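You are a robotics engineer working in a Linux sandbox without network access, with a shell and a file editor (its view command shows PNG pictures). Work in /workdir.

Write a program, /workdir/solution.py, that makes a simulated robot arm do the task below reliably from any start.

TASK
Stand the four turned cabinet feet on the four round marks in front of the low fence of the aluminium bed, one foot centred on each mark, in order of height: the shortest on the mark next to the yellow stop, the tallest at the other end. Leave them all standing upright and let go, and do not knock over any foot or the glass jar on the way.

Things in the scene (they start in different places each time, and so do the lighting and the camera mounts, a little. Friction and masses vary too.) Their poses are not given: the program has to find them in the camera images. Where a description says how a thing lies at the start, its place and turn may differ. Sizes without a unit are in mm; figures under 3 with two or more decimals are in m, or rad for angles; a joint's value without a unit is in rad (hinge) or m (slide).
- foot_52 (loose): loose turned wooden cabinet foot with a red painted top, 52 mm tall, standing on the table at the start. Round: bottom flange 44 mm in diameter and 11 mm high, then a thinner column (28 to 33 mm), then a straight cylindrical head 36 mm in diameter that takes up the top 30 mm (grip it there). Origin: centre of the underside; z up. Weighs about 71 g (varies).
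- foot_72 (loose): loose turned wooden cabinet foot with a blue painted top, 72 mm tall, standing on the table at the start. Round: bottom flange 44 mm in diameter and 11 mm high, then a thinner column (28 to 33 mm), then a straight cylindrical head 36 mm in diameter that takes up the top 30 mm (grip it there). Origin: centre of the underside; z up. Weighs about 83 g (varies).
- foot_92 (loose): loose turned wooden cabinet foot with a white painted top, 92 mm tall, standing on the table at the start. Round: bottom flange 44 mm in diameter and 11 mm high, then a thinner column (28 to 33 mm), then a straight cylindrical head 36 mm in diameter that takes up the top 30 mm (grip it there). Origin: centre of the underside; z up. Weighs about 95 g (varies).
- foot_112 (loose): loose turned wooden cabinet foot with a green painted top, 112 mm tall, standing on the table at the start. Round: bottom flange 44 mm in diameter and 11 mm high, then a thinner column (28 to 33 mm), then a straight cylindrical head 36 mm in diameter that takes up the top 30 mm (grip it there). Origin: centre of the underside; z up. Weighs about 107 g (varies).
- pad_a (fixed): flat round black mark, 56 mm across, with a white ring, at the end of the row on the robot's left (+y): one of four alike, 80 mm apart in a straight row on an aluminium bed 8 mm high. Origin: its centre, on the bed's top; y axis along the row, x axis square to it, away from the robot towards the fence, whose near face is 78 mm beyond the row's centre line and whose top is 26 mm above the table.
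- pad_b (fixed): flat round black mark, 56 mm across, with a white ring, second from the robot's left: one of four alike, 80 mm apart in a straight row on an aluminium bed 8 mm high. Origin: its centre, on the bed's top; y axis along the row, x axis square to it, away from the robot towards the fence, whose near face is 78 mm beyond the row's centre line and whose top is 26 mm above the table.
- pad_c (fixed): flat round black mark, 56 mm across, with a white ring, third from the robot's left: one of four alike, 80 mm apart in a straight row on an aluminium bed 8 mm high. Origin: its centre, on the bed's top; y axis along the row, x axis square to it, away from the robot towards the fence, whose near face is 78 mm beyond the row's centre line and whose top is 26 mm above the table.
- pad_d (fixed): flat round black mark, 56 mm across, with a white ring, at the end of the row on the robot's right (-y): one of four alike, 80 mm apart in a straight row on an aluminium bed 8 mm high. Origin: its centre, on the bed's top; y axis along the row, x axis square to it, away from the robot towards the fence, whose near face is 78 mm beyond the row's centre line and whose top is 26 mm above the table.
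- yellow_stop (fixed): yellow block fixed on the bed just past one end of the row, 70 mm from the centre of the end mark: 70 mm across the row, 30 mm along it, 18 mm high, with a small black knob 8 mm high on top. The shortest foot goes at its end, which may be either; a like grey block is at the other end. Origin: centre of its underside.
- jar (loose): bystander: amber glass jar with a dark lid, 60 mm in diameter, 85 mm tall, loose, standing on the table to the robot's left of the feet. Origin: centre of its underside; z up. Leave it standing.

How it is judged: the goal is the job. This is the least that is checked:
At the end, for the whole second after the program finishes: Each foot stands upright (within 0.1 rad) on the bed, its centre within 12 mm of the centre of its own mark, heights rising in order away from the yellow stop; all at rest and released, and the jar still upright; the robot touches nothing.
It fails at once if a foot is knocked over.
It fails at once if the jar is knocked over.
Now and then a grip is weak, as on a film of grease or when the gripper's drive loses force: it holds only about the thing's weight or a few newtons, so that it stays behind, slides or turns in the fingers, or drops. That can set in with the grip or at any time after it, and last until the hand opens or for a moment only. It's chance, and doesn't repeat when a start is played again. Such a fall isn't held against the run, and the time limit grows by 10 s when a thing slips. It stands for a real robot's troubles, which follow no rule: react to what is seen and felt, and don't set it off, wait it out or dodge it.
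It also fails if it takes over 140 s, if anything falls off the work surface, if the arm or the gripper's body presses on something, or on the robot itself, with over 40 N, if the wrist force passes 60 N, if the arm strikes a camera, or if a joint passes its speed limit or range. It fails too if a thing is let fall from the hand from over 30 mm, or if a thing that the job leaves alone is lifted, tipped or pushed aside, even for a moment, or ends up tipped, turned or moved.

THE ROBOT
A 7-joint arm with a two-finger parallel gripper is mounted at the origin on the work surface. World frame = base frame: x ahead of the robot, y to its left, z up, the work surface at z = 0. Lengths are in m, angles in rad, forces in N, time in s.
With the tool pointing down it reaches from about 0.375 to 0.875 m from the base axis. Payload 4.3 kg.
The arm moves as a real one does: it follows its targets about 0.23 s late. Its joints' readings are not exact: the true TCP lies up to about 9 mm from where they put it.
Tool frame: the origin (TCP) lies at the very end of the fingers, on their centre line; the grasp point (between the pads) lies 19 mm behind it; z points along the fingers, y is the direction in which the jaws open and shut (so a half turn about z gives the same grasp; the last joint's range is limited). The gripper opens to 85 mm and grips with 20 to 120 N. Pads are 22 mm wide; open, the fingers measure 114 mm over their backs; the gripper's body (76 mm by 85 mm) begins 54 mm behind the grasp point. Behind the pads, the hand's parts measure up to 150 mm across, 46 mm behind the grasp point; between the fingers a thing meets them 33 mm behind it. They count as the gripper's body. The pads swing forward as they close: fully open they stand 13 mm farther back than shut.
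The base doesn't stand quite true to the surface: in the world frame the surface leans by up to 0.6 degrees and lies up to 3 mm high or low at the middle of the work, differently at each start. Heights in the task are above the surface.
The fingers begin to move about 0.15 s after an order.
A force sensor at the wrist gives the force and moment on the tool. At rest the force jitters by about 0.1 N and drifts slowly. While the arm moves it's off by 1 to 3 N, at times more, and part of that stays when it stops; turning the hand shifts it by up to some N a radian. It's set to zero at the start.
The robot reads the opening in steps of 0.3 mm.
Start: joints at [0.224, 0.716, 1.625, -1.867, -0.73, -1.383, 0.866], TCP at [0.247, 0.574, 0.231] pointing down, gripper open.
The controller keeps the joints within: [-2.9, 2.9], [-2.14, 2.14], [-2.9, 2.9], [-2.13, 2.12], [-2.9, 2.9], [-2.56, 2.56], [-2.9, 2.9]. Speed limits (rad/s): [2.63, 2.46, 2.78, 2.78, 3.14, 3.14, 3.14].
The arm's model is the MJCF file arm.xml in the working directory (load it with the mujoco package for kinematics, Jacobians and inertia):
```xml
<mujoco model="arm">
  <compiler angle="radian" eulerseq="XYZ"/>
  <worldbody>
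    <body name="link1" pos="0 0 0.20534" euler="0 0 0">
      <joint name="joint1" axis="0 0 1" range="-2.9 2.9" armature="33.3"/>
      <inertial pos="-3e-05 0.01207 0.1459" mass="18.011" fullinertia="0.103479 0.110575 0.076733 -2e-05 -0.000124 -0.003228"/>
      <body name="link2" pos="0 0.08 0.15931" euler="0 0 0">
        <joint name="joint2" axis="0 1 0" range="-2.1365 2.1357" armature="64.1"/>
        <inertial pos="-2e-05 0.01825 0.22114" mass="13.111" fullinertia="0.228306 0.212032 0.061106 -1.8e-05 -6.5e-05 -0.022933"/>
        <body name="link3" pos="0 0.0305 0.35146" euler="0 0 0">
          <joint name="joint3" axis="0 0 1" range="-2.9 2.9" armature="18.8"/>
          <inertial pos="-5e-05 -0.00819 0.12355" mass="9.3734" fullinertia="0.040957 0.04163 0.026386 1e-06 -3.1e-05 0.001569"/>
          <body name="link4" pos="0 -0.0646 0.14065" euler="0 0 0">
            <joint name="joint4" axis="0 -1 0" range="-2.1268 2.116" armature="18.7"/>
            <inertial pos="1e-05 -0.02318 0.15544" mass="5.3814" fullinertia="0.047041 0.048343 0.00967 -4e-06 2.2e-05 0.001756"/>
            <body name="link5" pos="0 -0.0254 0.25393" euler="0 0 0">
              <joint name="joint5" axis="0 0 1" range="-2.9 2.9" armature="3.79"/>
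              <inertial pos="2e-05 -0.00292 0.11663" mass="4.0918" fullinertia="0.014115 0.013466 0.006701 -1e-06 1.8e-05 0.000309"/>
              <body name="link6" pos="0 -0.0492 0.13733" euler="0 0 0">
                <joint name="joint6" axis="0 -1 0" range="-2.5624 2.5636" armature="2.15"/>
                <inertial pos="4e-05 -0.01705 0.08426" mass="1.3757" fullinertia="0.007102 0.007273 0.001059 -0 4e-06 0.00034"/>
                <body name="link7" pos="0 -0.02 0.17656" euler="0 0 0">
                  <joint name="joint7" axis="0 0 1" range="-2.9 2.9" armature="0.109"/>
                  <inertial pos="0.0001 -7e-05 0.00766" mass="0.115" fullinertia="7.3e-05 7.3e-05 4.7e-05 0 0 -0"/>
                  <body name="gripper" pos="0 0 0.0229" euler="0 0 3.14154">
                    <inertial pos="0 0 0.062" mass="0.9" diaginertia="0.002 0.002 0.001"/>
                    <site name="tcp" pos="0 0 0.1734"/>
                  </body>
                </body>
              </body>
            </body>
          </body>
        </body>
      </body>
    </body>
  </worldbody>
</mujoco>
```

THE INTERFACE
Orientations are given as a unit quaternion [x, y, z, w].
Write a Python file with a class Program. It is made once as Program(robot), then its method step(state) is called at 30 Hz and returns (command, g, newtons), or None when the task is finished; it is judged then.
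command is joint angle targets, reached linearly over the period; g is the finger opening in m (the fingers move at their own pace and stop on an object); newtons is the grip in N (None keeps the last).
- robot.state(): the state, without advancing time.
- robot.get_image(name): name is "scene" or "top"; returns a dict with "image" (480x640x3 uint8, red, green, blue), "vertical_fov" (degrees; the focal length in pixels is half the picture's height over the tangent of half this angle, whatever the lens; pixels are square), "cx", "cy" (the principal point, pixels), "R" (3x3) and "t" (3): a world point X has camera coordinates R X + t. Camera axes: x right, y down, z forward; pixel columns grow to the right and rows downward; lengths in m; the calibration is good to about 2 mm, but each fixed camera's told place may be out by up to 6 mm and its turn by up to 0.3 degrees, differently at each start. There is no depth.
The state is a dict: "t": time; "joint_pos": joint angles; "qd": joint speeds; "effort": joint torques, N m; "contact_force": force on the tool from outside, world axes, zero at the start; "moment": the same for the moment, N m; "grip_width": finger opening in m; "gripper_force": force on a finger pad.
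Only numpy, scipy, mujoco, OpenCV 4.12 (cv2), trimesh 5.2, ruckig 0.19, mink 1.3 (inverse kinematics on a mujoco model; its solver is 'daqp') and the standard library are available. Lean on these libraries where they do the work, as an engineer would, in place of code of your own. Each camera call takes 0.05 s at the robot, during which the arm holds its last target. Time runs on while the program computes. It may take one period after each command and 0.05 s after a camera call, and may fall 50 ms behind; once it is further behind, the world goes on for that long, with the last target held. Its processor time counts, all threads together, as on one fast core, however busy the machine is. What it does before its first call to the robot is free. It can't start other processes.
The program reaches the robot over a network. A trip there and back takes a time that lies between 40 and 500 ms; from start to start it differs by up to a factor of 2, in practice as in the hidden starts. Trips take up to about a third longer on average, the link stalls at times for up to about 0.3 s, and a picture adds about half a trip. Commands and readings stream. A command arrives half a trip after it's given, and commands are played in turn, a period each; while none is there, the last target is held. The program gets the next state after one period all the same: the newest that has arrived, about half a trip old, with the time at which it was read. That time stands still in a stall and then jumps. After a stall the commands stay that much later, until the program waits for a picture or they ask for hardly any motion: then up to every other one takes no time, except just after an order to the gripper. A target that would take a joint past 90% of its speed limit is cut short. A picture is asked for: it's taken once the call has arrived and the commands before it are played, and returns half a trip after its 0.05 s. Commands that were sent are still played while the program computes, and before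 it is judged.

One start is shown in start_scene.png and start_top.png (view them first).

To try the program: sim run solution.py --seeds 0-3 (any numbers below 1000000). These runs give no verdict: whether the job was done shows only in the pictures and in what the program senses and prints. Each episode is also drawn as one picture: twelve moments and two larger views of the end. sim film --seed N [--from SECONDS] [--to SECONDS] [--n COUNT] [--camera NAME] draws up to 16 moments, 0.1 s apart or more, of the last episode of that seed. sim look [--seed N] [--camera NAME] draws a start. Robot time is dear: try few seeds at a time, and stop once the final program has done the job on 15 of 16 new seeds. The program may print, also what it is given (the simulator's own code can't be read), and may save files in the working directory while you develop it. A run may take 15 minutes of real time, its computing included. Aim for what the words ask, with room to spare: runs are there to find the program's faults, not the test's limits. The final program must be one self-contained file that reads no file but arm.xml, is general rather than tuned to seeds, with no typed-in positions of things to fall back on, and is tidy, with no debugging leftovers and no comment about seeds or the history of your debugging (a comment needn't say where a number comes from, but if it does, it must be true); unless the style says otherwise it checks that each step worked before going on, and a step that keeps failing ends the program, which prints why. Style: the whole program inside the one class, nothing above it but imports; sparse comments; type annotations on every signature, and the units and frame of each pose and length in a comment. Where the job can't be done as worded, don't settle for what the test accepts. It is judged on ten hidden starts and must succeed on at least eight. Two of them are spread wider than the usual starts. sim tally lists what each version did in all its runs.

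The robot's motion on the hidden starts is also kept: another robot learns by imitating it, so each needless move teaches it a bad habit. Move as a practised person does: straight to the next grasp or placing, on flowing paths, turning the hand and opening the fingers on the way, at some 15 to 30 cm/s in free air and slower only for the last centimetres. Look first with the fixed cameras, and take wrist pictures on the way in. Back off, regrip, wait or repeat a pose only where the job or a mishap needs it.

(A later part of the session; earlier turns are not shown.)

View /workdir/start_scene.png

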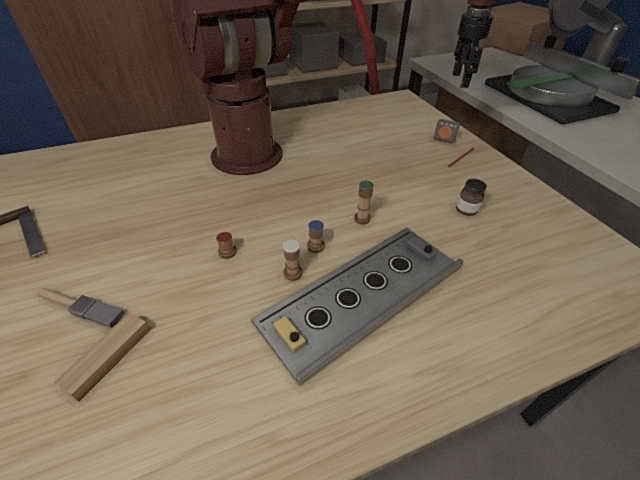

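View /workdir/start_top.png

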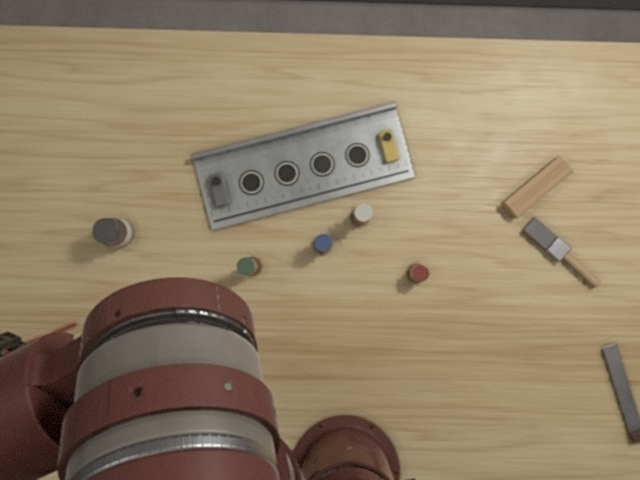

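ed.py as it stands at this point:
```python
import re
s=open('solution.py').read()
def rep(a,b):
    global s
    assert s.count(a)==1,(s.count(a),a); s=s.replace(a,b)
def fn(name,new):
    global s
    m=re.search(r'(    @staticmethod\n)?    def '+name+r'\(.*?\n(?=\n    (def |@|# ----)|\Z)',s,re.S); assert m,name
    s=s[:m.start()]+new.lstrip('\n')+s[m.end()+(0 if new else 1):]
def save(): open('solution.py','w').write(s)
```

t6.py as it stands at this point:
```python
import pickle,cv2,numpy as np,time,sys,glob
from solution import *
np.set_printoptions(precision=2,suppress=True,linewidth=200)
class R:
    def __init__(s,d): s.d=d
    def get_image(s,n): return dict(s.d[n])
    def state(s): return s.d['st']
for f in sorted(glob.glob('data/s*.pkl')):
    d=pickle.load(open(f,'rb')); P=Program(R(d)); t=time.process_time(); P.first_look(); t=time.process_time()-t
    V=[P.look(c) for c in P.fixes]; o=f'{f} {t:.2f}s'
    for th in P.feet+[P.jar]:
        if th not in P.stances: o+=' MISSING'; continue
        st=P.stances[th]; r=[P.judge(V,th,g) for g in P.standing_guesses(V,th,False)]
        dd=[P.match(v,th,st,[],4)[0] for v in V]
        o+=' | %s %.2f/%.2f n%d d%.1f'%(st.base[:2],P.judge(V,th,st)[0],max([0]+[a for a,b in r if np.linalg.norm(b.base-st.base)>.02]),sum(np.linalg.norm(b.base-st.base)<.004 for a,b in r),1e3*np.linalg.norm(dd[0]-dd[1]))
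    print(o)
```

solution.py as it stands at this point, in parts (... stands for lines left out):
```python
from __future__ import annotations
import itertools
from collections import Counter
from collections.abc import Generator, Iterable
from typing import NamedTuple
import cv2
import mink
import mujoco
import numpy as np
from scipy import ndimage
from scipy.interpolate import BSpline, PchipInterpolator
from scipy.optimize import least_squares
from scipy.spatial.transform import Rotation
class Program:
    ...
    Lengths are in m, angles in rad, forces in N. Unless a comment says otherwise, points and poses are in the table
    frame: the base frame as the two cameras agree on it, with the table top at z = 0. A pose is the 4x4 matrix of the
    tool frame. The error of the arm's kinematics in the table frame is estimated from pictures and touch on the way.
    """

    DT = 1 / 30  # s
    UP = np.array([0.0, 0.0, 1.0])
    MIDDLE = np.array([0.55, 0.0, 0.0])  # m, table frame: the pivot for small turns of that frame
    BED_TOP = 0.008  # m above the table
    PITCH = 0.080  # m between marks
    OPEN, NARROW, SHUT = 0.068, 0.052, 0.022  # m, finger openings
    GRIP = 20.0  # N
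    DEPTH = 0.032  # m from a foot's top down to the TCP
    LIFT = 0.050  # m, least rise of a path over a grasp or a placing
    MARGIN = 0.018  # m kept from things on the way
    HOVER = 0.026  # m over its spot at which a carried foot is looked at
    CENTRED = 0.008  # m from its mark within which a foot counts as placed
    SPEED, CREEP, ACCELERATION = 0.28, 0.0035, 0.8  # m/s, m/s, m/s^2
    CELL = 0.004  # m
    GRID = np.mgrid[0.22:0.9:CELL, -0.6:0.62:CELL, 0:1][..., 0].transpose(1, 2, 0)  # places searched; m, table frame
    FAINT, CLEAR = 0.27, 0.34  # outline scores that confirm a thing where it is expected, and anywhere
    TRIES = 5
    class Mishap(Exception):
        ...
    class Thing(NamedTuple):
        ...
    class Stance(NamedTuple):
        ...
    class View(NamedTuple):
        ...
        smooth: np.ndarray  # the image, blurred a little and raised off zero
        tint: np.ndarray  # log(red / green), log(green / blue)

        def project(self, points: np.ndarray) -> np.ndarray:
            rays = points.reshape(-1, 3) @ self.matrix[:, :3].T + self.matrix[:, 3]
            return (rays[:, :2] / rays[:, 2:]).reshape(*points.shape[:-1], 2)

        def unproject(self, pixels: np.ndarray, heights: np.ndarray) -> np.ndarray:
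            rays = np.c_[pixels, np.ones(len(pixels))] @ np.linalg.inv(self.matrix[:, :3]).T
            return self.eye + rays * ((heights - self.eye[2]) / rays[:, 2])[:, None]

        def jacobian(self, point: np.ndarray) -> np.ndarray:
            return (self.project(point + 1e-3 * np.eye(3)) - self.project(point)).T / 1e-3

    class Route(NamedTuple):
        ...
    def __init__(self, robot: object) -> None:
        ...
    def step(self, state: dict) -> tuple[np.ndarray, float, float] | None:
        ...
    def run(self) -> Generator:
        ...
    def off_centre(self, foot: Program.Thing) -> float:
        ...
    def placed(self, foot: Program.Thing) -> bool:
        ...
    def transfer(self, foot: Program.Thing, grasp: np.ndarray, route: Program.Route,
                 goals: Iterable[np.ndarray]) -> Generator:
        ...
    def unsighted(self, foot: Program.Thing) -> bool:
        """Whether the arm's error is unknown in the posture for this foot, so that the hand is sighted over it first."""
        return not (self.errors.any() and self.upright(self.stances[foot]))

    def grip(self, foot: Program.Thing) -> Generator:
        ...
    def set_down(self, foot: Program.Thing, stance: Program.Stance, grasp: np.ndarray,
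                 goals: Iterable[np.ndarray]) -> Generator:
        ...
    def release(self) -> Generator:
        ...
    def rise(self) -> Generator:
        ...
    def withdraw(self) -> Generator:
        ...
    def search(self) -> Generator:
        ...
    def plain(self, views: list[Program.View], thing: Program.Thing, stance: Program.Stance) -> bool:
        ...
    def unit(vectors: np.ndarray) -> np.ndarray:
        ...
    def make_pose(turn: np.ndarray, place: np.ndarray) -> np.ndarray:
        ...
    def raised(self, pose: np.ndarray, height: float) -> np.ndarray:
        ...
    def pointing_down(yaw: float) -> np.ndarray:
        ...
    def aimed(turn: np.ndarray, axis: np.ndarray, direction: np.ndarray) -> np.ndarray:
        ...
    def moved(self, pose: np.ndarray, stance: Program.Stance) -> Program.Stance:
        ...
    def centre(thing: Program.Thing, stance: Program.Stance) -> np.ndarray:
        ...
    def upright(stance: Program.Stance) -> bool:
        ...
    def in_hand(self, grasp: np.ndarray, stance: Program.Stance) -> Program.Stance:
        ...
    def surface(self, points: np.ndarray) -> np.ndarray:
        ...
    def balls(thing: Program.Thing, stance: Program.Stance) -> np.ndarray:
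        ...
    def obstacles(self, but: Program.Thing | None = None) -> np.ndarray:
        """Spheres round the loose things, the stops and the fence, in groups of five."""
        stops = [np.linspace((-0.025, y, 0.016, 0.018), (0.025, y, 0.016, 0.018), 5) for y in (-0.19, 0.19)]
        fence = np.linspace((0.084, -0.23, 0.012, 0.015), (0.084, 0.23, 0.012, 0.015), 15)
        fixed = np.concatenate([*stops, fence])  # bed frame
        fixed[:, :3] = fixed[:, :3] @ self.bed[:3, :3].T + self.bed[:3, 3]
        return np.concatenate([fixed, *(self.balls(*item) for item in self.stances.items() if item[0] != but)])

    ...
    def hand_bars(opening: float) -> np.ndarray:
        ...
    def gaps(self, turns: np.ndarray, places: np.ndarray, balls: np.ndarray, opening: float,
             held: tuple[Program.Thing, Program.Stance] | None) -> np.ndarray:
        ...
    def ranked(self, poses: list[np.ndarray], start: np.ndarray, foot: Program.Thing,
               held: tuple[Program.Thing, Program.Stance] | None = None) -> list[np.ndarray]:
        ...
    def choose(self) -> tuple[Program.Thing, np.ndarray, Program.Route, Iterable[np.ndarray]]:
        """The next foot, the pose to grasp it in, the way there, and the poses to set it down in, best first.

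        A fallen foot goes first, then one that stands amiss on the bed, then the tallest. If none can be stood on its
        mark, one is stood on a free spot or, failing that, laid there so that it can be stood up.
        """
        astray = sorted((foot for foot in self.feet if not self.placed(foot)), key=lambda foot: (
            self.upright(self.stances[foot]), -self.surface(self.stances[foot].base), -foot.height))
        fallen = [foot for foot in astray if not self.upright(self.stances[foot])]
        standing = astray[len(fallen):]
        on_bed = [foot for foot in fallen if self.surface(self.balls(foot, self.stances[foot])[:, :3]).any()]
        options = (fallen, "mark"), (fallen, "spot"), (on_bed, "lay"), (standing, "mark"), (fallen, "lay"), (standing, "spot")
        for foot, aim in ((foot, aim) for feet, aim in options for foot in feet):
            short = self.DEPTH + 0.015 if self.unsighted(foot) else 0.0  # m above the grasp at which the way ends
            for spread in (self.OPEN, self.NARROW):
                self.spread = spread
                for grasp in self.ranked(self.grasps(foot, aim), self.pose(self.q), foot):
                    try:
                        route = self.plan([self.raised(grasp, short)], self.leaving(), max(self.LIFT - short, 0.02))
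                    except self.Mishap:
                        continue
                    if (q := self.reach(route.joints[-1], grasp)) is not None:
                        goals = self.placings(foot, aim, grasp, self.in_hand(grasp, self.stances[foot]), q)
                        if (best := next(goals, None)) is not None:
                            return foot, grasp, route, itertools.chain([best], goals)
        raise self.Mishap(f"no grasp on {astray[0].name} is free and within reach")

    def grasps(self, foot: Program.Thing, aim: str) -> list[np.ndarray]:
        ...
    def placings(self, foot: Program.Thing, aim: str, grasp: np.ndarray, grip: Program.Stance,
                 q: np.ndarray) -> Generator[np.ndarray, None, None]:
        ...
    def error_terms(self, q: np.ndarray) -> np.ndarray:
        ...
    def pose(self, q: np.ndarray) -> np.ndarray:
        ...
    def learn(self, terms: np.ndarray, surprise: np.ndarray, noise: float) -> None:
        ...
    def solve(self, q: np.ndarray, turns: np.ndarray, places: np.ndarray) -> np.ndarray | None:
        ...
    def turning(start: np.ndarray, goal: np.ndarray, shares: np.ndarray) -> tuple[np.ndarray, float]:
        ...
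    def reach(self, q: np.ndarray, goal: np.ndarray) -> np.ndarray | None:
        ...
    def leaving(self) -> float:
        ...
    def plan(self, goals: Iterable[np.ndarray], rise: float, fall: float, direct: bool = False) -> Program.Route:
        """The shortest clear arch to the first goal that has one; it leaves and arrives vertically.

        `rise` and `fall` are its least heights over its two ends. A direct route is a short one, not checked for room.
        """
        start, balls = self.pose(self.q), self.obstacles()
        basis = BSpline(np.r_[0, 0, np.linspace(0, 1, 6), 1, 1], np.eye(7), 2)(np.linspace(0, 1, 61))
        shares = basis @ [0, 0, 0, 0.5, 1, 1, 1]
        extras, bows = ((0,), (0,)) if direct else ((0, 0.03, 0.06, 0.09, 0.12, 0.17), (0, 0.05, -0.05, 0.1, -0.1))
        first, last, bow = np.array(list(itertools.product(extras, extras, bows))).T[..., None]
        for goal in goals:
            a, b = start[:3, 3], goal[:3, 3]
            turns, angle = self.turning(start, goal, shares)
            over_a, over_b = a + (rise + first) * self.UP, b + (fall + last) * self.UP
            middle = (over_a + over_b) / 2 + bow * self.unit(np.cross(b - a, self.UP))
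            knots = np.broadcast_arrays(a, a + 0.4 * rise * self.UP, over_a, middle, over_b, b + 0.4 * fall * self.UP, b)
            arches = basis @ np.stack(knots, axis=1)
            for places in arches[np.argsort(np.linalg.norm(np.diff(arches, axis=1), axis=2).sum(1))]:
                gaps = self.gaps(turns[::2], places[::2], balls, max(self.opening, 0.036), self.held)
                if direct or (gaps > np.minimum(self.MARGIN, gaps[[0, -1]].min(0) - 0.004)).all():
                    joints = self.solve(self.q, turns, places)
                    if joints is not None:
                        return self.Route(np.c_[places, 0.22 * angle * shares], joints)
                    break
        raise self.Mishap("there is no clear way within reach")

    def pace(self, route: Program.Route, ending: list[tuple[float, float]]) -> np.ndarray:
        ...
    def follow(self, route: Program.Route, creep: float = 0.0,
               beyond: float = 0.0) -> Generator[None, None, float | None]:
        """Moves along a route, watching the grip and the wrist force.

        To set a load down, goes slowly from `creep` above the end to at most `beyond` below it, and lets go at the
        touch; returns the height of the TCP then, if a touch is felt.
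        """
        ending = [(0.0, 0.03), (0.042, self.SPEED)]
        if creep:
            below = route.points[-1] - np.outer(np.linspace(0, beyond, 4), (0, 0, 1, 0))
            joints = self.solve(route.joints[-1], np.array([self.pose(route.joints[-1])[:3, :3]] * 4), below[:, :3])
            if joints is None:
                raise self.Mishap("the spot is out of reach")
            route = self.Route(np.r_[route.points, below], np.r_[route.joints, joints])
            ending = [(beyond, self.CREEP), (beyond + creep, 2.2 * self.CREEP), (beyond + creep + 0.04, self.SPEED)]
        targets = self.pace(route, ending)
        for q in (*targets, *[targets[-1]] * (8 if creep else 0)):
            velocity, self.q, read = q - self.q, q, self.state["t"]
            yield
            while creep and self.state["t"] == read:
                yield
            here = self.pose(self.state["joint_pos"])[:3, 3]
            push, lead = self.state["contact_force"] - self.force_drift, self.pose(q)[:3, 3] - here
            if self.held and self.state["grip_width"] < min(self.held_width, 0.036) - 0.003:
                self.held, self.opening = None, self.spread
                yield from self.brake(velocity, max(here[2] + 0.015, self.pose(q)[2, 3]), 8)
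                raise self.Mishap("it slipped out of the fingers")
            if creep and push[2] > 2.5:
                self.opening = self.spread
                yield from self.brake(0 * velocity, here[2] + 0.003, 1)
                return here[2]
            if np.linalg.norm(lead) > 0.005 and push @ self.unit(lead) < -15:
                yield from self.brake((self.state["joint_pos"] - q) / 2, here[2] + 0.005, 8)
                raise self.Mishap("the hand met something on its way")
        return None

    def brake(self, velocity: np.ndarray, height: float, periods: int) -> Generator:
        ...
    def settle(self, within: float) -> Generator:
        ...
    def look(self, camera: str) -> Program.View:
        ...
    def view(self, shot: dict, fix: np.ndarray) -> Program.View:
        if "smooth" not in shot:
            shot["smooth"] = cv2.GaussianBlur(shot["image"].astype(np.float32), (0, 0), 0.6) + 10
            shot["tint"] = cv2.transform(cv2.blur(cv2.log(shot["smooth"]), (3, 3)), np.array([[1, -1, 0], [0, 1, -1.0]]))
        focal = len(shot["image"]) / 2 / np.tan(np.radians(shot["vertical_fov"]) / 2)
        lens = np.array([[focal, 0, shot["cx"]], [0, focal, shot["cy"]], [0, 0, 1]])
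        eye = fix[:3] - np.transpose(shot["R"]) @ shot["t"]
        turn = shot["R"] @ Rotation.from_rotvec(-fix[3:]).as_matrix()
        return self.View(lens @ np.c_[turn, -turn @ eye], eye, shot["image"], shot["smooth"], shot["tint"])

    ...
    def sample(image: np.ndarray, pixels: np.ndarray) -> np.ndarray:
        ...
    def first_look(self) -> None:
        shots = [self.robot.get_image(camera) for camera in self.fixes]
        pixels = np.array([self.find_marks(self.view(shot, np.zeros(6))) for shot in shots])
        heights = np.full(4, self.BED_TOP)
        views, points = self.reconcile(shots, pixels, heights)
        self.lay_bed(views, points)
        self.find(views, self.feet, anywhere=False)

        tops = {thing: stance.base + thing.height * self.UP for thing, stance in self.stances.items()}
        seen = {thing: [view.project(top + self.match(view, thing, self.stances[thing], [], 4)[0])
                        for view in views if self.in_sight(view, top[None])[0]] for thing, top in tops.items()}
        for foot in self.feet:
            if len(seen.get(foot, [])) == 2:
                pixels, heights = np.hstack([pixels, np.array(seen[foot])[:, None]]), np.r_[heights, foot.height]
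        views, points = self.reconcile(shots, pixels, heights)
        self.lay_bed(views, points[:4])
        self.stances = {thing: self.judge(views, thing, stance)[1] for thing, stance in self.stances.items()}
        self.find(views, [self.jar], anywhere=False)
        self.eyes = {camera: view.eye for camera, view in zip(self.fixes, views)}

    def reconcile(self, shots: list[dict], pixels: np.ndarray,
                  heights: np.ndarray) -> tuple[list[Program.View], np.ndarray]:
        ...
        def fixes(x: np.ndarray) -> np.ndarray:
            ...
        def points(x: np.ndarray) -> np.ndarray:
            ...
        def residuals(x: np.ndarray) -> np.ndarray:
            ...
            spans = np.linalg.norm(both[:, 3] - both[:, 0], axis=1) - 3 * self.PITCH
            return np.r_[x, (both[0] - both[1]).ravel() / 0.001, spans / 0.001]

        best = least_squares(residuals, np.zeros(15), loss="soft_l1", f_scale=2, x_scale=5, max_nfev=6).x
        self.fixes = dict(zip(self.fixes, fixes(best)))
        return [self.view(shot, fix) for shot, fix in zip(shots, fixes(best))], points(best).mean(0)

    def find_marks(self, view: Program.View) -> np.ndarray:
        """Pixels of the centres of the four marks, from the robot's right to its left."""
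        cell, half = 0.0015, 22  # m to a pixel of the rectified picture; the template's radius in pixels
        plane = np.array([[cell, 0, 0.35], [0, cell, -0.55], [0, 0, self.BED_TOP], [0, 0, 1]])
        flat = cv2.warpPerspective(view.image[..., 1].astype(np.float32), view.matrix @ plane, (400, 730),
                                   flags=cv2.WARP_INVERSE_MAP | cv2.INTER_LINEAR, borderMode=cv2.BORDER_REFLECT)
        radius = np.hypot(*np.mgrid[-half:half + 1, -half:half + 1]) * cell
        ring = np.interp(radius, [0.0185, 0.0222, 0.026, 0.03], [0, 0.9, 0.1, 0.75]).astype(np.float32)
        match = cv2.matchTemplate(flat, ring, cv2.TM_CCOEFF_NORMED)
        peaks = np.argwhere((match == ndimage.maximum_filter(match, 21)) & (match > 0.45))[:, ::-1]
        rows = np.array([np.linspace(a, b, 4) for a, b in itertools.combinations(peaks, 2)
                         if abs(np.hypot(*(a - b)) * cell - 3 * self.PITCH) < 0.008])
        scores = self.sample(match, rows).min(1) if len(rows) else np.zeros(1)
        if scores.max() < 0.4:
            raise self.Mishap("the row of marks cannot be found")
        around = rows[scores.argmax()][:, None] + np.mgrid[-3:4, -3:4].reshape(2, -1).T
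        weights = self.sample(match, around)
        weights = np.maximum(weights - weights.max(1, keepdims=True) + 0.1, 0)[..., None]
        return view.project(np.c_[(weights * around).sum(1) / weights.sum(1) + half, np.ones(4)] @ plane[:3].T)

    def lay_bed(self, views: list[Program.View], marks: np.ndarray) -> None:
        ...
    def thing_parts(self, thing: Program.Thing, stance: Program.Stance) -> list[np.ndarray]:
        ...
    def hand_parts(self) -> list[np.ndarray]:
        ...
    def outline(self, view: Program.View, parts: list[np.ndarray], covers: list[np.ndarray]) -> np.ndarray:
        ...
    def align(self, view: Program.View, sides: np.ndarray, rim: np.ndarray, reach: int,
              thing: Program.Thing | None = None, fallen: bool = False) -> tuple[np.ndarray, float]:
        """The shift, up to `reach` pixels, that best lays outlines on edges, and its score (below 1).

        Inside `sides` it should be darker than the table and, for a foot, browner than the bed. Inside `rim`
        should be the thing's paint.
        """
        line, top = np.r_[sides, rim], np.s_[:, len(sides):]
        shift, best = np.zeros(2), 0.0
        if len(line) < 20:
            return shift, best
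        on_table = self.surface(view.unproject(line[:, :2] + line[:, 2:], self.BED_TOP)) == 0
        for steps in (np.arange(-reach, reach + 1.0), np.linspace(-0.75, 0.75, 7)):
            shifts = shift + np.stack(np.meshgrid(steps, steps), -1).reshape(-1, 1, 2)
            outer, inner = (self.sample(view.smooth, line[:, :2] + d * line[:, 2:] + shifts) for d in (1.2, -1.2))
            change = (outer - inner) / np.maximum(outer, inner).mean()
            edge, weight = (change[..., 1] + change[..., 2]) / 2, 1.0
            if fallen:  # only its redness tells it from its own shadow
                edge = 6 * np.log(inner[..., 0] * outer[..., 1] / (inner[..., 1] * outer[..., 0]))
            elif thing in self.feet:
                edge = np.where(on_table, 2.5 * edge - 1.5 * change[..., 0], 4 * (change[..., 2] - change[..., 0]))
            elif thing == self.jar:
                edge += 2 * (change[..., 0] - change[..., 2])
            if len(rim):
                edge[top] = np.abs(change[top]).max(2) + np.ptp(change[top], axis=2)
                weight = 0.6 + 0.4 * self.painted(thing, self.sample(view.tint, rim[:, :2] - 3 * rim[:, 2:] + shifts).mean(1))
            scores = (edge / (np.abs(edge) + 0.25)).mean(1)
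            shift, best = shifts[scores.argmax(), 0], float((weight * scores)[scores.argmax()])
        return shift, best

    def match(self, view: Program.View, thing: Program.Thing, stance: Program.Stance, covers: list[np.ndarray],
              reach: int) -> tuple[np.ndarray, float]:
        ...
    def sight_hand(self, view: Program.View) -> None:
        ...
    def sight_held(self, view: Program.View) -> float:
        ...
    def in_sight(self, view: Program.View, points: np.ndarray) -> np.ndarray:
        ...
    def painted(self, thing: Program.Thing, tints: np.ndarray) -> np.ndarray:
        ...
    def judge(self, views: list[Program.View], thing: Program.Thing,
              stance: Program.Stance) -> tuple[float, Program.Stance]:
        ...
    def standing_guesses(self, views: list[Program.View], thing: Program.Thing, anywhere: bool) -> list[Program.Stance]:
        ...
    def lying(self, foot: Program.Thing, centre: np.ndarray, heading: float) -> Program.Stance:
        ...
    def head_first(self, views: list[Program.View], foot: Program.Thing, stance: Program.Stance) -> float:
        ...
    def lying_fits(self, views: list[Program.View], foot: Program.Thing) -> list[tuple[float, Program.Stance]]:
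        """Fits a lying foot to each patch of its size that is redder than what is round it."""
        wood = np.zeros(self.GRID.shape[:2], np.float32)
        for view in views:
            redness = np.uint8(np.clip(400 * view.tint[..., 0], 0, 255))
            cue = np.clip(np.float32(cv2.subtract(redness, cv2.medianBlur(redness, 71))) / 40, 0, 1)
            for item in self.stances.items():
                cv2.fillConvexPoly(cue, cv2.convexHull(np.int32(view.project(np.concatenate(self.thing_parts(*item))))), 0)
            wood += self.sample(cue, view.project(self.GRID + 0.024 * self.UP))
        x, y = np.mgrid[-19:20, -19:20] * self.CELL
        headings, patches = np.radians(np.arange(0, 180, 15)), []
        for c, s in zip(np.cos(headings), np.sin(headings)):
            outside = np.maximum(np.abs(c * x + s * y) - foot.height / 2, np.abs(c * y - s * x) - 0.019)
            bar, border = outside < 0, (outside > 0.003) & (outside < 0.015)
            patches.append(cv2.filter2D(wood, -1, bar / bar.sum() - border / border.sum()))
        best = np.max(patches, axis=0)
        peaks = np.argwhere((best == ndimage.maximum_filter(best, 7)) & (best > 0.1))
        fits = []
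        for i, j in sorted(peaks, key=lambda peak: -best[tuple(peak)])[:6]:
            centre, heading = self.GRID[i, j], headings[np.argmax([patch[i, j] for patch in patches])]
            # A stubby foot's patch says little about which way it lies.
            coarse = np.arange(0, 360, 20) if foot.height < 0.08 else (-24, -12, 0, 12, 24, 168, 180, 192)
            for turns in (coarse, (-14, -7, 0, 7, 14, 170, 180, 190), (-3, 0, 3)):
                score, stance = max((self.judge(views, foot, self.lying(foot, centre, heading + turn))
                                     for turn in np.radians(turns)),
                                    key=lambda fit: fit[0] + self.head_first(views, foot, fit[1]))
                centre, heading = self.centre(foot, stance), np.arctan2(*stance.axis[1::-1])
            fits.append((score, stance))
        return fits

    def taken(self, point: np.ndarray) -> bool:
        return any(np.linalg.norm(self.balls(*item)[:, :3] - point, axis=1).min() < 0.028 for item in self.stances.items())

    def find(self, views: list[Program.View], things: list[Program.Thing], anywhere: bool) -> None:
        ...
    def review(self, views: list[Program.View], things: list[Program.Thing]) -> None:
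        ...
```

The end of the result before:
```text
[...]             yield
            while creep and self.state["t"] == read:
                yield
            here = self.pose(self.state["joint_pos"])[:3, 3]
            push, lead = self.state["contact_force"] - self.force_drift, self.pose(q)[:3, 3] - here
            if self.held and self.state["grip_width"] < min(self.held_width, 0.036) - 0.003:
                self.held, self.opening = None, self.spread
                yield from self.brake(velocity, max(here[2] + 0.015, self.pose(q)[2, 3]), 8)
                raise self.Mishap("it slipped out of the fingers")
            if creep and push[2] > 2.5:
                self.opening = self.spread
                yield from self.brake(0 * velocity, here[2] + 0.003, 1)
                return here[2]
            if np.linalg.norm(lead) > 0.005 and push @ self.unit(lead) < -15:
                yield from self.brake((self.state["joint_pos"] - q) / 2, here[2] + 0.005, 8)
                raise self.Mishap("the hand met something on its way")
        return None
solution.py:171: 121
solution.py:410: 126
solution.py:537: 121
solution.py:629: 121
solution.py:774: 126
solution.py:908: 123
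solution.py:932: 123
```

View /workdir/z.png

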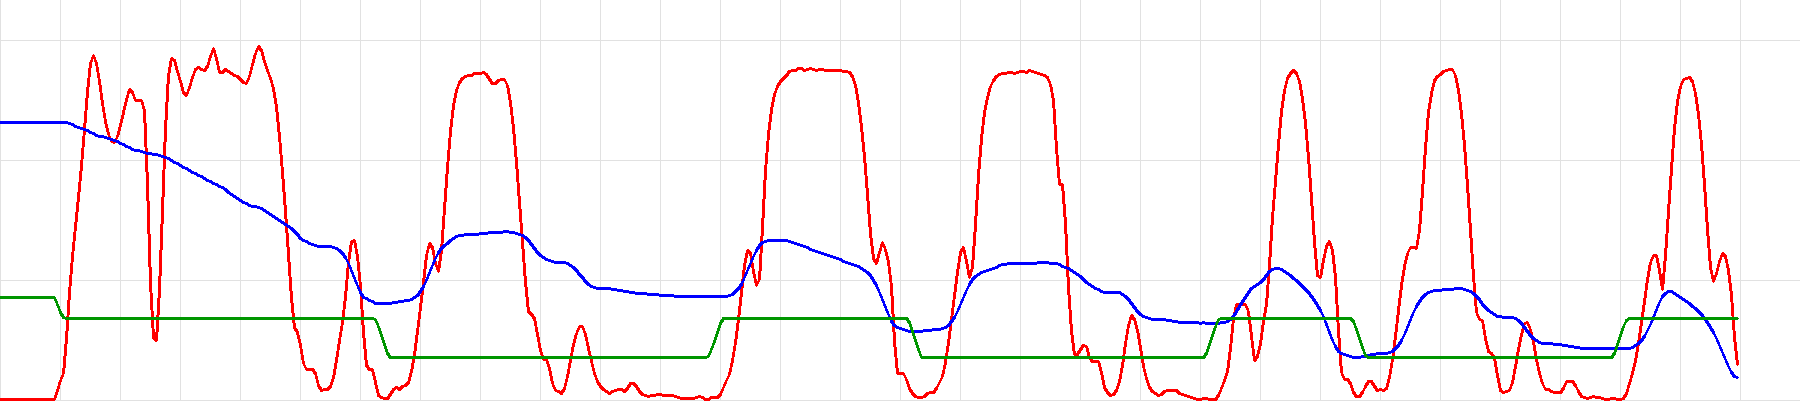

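```bash
cd /workdir; python - <<'E'
from ed import *
rep('''            middle = (over_a + over_b) / 2 + bow * self.unit(np.cross(b - a, self.UP))
            knots = np.broadcast_arrays(a, a + 0.4 * rise * self.UP, over_a, middle, over_b, b + 0.4 * fall * self.UP, b)
            arches = basis @ np.stack(knots, axis=1)
''','''            # The middle swings out round the base, near which the elbow would have to fold too far.
            radii = np.linalg.norm([a[:2], b[:2], (a + b)[:2] / 2], axis=1)
            swing = max(min(radii[:2].mean(), 0.52) - radii[2], 0) * self.unit((a + b) * (1, 1, 0))
            middle = (over_a + over_b) / 2 + swing + bow * self.unit(np.cross(b - a, self.UP))
            knots = a, a + 0.4 * rise * self.UP, over_a, middle, over_b, b + 0.4 * fall * self.UP, b
            arches = basis @ np.stack(np.broadcast_arrays(*knots), axis=1)
''')
rep("Whether the arm's error is unknown in the posture for this foot, so that the hand is sighted over it first.","Whether the hand must be sighted over this foot first, the arm's error being unknown in that posture.")
rep('''options = (fallen, "mark"), (fallen, "spot"), (on_bed, "lay"), (standing, "mark"), (fallen, "lay"), (standing, "spot")''','''options = ((fallen, "mark"), (fallen, "spot"), (on_bed, "lay"),
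                   (standing, "mark"), (fallen, "lay"), (standing, "spot"))''')
rep('''            shot["tint"] = cv2.transform(cv2.blur(cv2.log(shot["smooth"]), (3, 3)), np.array([[1, -1, 0], [0, 1, -1.0]]))''','''            ratios = cv2.transform(cv2.log(shot["smooth"]), np.float32([[1, -1, 0], [0, 1, -1]]))
            shot["tint"] = cv2.blur(ratios, (3, 3))''')
rep('''                cv2.fillConvexPoly(cue, cv2.convexHull(np.int32(view.project(np.concatenate(self.thing_parts(*item))))), 0)''','''                known = view.project(np.concatenate(self.thing_parts(*item)))
                cv2.fillConvexPoly(cue, cv2.convexHull(np.int32(known)), 0)''')
rep("                weight = 0.6 + 0.4 * self.painted(thing, self.sample(view.tint, rim[:, :2] - 3 * rim[:, 2:] + shifts).mean(1))","                tints = self.sample(view.tint, rim[:, :2] - 3 * rim[:, 2:] + shifts).mean(1)\n                weight = 0.6 + 0.4 * self.painted(thing, tints)")
rep("< 0.028 for item in","< 0.028\n                   for item in")
rep('''        pixels = np.array([self.find_marks(self.view(shot, np.zeros(6))) for shot in shots])
''','''        views = [self.view(shot, np.zeros(6)) for shot in shots]
        rows = [row for view in views if (row := self.find_marks(view)) is not None]
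        if not rows:
            raise self.Mishap("the row of marks cannot be found")
        pixels = np.array([views[0].project(rows[0]), views[1].project(rows[-1])])  # one row may serve for both
''')
rep('''view: Program.View) -> np.ndarray:
        """Pixels of the centres of the four marks, from the robot's right to its left."""''','''view: Program.View) -> np.ndarray | None:
        """The centres of the four marks (m, table frame), from the robot's right to its left."""''')
rep('''        if scores.max() < 0.4:
            raise self.Mishap("the row of marks cannot be found")''','''        if scores.max() < 0.4:
            return None''')
rep("return view.project(np.c_[(weights * around).sum(1) / weights.sum(1) + half, np.ones(4)] @ plane[:3].T)","return np.c_[(weights * around).sum(1) / weights.sum(1) + half, np.ones(4)] @ plane[:3].T")
rep("# m, table frame: the pivot for small turns of that frame","# middle of the arm's working area; m, table frame")
rep('''            while creep and self.state["t"] == read:
''','''            while creep and self.state["t"] == read:  # no lowering while the link stalls
''')
rep("heights: np.ndarray) -> np.ndarray:\n            rays","heights: np.ndarray | float) -> np.ndarray:\n            rays")
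save()
E
awk 'length>120' solution.py; python -m pyflakes solution.py 2>&1 | head; export OMP_NUM_THREADS=1; python t6.py | grep -c MISS; python mc.py 5 20; sed -n '600,665p;790,900p' solution.py
cat > t11.py <<'E'
exec(open('t6.py').read().split('for f in')[0])
rng=np.random.default_rng(0); bad=0; mins=[]; rooms=[]
for it in range(64):
    P=Program(R(pickle.load(open(f'data/s{it%16}.pkl','rb')))); P.first_look()
    if it>=16:
        P.stances={}
        for t in P.things:
            while 1:
                r,a=rng.uniform(.38,.68),rng.uniform(-.8,.8); p=np.array([r*np.cos(a),r*np.sin(a),0]); l=(p-P.bed[:3,3])@P.bed[:3,:2]
                if (l[0]<-.11 or abs(l[1])>.27) and all(np.linalg.norm(p-s.base)>(.08 if t==P.jar else .068) for s in P.stances.values()): break
            P.stances[t]=P.Stance(p,P.UP)
    try:
        for n in range(4):
            ft,g,rt,goals=P.choose(); P.opening=P.spread
            if n==0:
                X=np.array([P.pose(q)[:3,3] for q in P.pace(rt,[(0,.03),(.042,.28)])]); v=np.linalg.norm(np.diff(X,axis=0),axis=1)*30; mins.append(v[14:-22].min() if len(v)>37 else .2)
            P.q=rt.joints[-1]
            if P.unsighted(ft): P.q=P.plan([g],0,.03,True).joints[-1]; P.errors+=1e-6
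            P.held=ft,P.in_hand(g,P.stances.pop(ft)); rooms.append(P.gaps(g[None,:3,:3],g[None,:3,3],P.obstacles(),P.spread,None).min()); P.opening=.02
            P.q=P.plan((P.raised(x,.026) for x in goals),.05,.024).joints[-1]; goal=P.raised(P.pose(P.q),-.026); P.q=P.plan([goal],0,.015,True).joints[-1]
            rooms.append(P.gaps(goal[None,:3,:3],goal[None,:3,3],P.obstacles(),P.spread,None).min())
            P.stances[ft]=P.moved(goal,P.held[1]); P.held=None; P.clear_height=goal[2,3]+.05
        assert all(map(P.placed,P.feet))
    except P.Mishap as e: print(it,n,e,[np.linalg.norm(s.base).round(2) for s in P.stances.values()])
print(np.sort(mins)[:10],np.sort(rooms)[:10]*1e3)
E
python t11.py
```

```text
0
Counter({'M': 16, 'LM': 4, 'jump': 2}) 0.2883687419999994
                return here[2]
            if np.linalg.norm(lead) > 0.005 and push @ self.unit(lead) < -15:
                yield from self.brake((self.state["joint_pos"] - q) / 2, here[2] + 0.005, 8)
                raise self.Mishap("the hand met something on its way")
        return None

    def brake(self, velocity: np.ndarray, height: float, periods: int) -> Generator:
        """Lets the joints' velocity (rad a period) die away while the TCP goes to the given height."""
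        for period in range(1, periods + 1):
            velocity = 0.65 * velocity
            pose = self.pose(self.q + velocity)
            goal = self.raised(pose, (height - pose[2, 3]) * (1.0 if period == periods else 0.5))
            joints = self.solve(self.q, np.array([goal[:3, :3]] * 2), np.array([goal[:3, 3]] * 2))
            self.q = self.q if joints is None else joints[-1]
            yield

    def settle(self, within: float) -> Generator:
        for _ in range(45):
            if np.linalg.norm((self.pose(self.state["joint_pos"]) - self.pose(self.q))[:3, 3]) < within:
                return
            yield

    # ---- Vision: cameras and the bed ----

    def look(self, camera: str) -> Program.View:
        shot = self.robot.get_image(camera)
        state = self.robot.state()  # read a moment after the picture was taken
        self.state = {**state, "joint_pos": state["joint_pos"] - 0.025 * state["qd"]}
        return self.view(shot, self.fixes[camera])

    def view(self, shot: dict, fix: np.ndarray) -> Program.View:
        if "smooth" not in shot:
            shot["smooth"] = cv2.GaussianBlur(shot["image"].astype(np.float32), (0, 0), 0.6) + 10
            ratios = cv2.transform(cv2.log(shot["smooth"]), np.float32([[1, -1, 0], [0, 1, -1]]))
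            shot["tint"] = cv2.blur(ratios, (3, 3))
        focal = len(shot["image"]) / 2 / np.tan(np.radians(shot["vertical_fov"]) / 2)
        lens = np.array([[focal, 0, shot["cx"]], [0, focal, shot["cy"]], [0, 0, 1]])
        eye = fix[:3] - np.transpose(shot["R"]) @ shot["t"]
        turn = shot["R"] @ Rotation.from_rotvec(-fix[3:]).as_matrix()
        return self.View(lens @ np.c_[turn, -turn @ eye], eye, shot["image"], shot["smooth"], shot["tint"])

    @staticmethod
    def sample(image: np.ndarray, pixels: np.ndarray) -> np.ndarray:
        return cv2.remap(image, pixels.astype(np.float32), None, cv2.INTER_LINEAR, borderMode=cv2.BORDER_REPLICATE)

    def first_look(self) -> None:
        shots = [self.robot.get_image(camera) for camera in self.fixes]
        views = [self.view(shot, np.zeros(6)) for shot in shots]
        rows = [row for view in views if (row := self.find_marks(view)) is not None]
        if not rows:
            raise self.Mishap("the row of marks cannot be found")
        pixels = np.array([views[0].project(rows[0]), views[1].project(rows[-1])])  # one row may serve for both
        heights = np.full(4, self.BED_TOP)
        views, points = self.reconcile(shots, pixels, heights)
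        self.lay_bed(views, points)
        self.find(views, self.feet, anywhere=False)

        tops = {thing: stance.base + thing.height * self.UP for thing, stance in self.stances.items()}
        seen = {thing: [view.project(top + self.match(view, thing, self.stances[thing], [], 4)[0])
                        for view in views if self.in_sight(view, top[None])[0]] for thing, top in tops.items()}
        for foot in self.feet:
            if len(seen.get(foot, [])) == 2:
                pixels, heights = np.hstack([pixels, np.array(seen[foot])[:, None]]), np.r_[heights, foot.height]
        views, points = self.reconcile(shots, pixels, heights)
        self.lay_bed(views, points[:4])
        self.stances = {thing: self.judge(views, thing, stance)[1] for thing, stance in self.stances.items()}
              reach: int) -> tuple[np.ndarray, float]:
        """The level shift that fits a thing to the picture, and its score."""
        *body, top = self.thing_parts(thing, stance)
        face = [top] if stance.axis @ self.unit(view.eye - top[0]) > 0.25 else []
        sides = self.outline(view, body, covers + face)
        rim = self.outline(view, face, covers) if face else sides[:0]
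        shift, score = self.align(view, sides, rim, reach, thing, not self.upright(stance))
        return np.r_[np.linalg.solve(view.jacobian(self.centre(thing, stance))[:, :2], shift), 0], score

    def sight_hand(self, view: Program.View) -> None:
        """Learns the arm's error from where the fingers are in the picture."""
        parts, q = self.hand_parts(), self.state["joint_pos"]
        pose = self.pose(q)
        load = self.thing_parts(self.held[0], self.moved(pose, self.held[1])) if self.held else []
        fingers = self.outline(view, parts[:-1], parts[-1:] + load)
        shift, score = self.align(view, fingers, fingers[:0], 9 if self.errors.any() else 11)
        if score > self.CLEAR:
            self.learn(view.jacobian(pose[:3, 3] - 0.06 * pose[:3, 2]) @ self.error_terms(q), shift, 0.6)

    def sight_held(self, view: Program.View) -> float:
        """Corrects the foot's stance in the hand: it may have slid down or, if it was picked up lying, turned.

        Returns how much lower it hangs than was thought.
        """
        pose = self.pose(self.state["joint_pos"])
        foot, (base, axis) = self.held[0], self.moved(pose, self.held[1])
        slips = [(slide, 0.0) for slide in np.arange(0, self.DEPTH - 0.003, 0.007)]  # m, rad
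        if abs(self.held[1].axis[0]) > 0.2:
            slips += [(0.0, angle) for angle in np.linspace(-1.5, 1.5, 16)]
        covers, fits = self.hand_parts(), []
        for slide, angle in slips:
            turned = Rotation.from_rotvec(angle * pose[:3, 1]).apply(axis)
            guess = self.Stance(base + (foot.height - 0.015) * (axis - turned) - slide * axis, turned)
            shift, score = self.match(view, foot, guess, covers, 2)
            if slide:
                ray = guess.base - view.eye
                shift -= ray * (shift @ ray) / (ray[:2] @ ray[:2])
            fits.append((score - 0.04 * bool(slide or angle), self.Stance(guess.base + shift, turned)))
        score, stance = max(fits, key=lambda fit: fit[0])
        if score < self.FAINT:
            return 0.0
        self.held = foot, self.moved(np.linalg.inv(pose), stance)
        return max(base[2] - stance.base[2], 0.0)

    # ---- Vision: finding things ----

    def in_sight(self, view: Program.View, points: np.ndarray) -> np.ndarray:
        """Which points are in the picture and not behind the arm."""
        self.arm.update(self.state["joint_pos"])
        joints = np.r_[self.arm.data.xpos[1:], self.arm.data.xipos[-1:]]
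        balls = np.linspace(joints[:-1], joints[1:], 5).reshape(-1, 3) - view.eye
        radii = np.tile([0.1, 0.1, 0.095, 0.075, 0.065, 0.045, 0.04, 0.035], 5)
        cones = np.sqrt(np.maximum(1 - radii ** 2 / (balls ** 2).sum(1), 0))
        hidden = (self.unit(points - view.eye) @ self.unit(balls).T > cones).any(1)
        pixels = view.project(points)
        return ~hidden & ((pixels > 5) & (pixels < np.array(view.image.shape[1::-1]) - 5)).all(1)

    def painted(self, thing: Program.Thing, tints: np.ndarray) -> np.ndarray:
        """How like the thing's paint (0 to 1) the tints are; glare may pale the paint."""
        glare = np.array([0.04, 0.05])
        tint, pure = tints - glare, thing.paint - glare
        share = np.clip(tint @ pure / (pure @ pure), 0.25, 1.6)[..., None]
        leeway = 0.25 if thing == self.jar else 0.09
        return 1 / (1 + ((tint - share * pure) ** 2).sum(-1) / leeway ** 2)

    def judge(self, views: list[Program.View], thing: Program.Thing,
              stance: Program.Stance) -> tuple[float, Program.Stance]:
        """How well a guess agrees with the pictures in which it could be seen, and the guess refined."""
        top = stance.base + thing.height * stance.axis
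        hand, shifts, scores = self.hand_parts(), [], []
        for view in views:
            nearer = [part for other, at in self.stances.items() for part in self.thing_parts(other, at)
                      if other != thing and np.linalg.norm(at.base - view.eye) < np.linalg.norm(stance.base - view.eye)]
            if self.in_sight(view, top[None])[0]:
                shift, score = self.match(view, thing, stance, nearer + hand, 4)
                if score:
                    shifts.append(shift)
                    scores.append(score)
        if not scores:
            return 0.0, stance
        discord = (np.linalg.norm(shifts[0] - shifts[-1]) / 0.015) ** 4
        base = stance.base + np.average(shifts, axis=0, weights=np.square(scores) + 1e-9)
        return sum(scores) / max(len(scores), 1.15) / (1 + discord), self.Stance(base, stance.axis)

    def standing_guesses(self, views: list[Program.View], thing: Program.Thing, anywhere: bool) -> list[Program.Stance]:
        """Places where a disc of the thing's paint shows at the height of its top."""
        radius = np.hypot(*np.mgrid[-10:11, -10:11]) * self.CELL / thing.profile[-1][2]
        disc, ring = radius < 0.85, (radius > 1.1) & (radius < 1.45)
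        guesses = []
        for view in views:
            pixels = view.project(self.GRID + thing.height * self.UP)
            paint = self.painted(thing, self.sample(view.tint, pixels))
            if thing == self.jar:  # its lid is told mostly by being dark
                paint = 0.3 * paint - 0.7 * np.log(self.sample(view.smooth, pixels)[..., 0])
            blobs = cv2.filter2D(paint, -1, disc / disc.sum() - ring / ring.sum())
            peaks = (blobs == ndimage.maximum_filter(blobs, 7)) & (blobs > 0.08)
            places = self.GRID[peaks][np.argsort(-blobs[peaks])[:30]]
            places = places[np.array([not self.taken(place + 0.02 * self.UP) for place in places], bool)]
            places = places[self.in_sight(view, places + thing.height * self.UP)]
            tops = view.unproject(view.project(places + thing.height * self.UP), self.surface(places) + thing.height)
            places = np.c_[tops[:, :2], self.surface(places)]
            guesses += list(places[:12] if anywhere else places[places[:, 2] == 0][:8 if thing == self.jar else 4])
        return [self.Stance(place, self.UP) for place in guesses]

    def lying(self, foot: Program.Thing, centre: np.ndarray, heading: float) -> Program.Stance:
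        """The stance of a foot that rests on its flange and its head."""
        ends = centre + np.outer([-0.5, 0.5], [np.cos(heading), np.sin(heading), 0]) * foot.height
        ends[:, 2] = self.surface(ends) + (foot.profile[0][2], foot.profile[-1][2])
        return self.Stance(ends[0], self.unit(ends[1] - ends[0]))

    def head_first(self, views: list[Program.View], foot: Program.Thing, stance: Program.Stance) -> float:
[0.17 0.18 0.19 0.2  0.2  0.2  0.21 0.21 0.21 0.21] [16.19 16.19 16.19 16.19 16.7  16.7  16.7  16.7  17.67 17.67]
```

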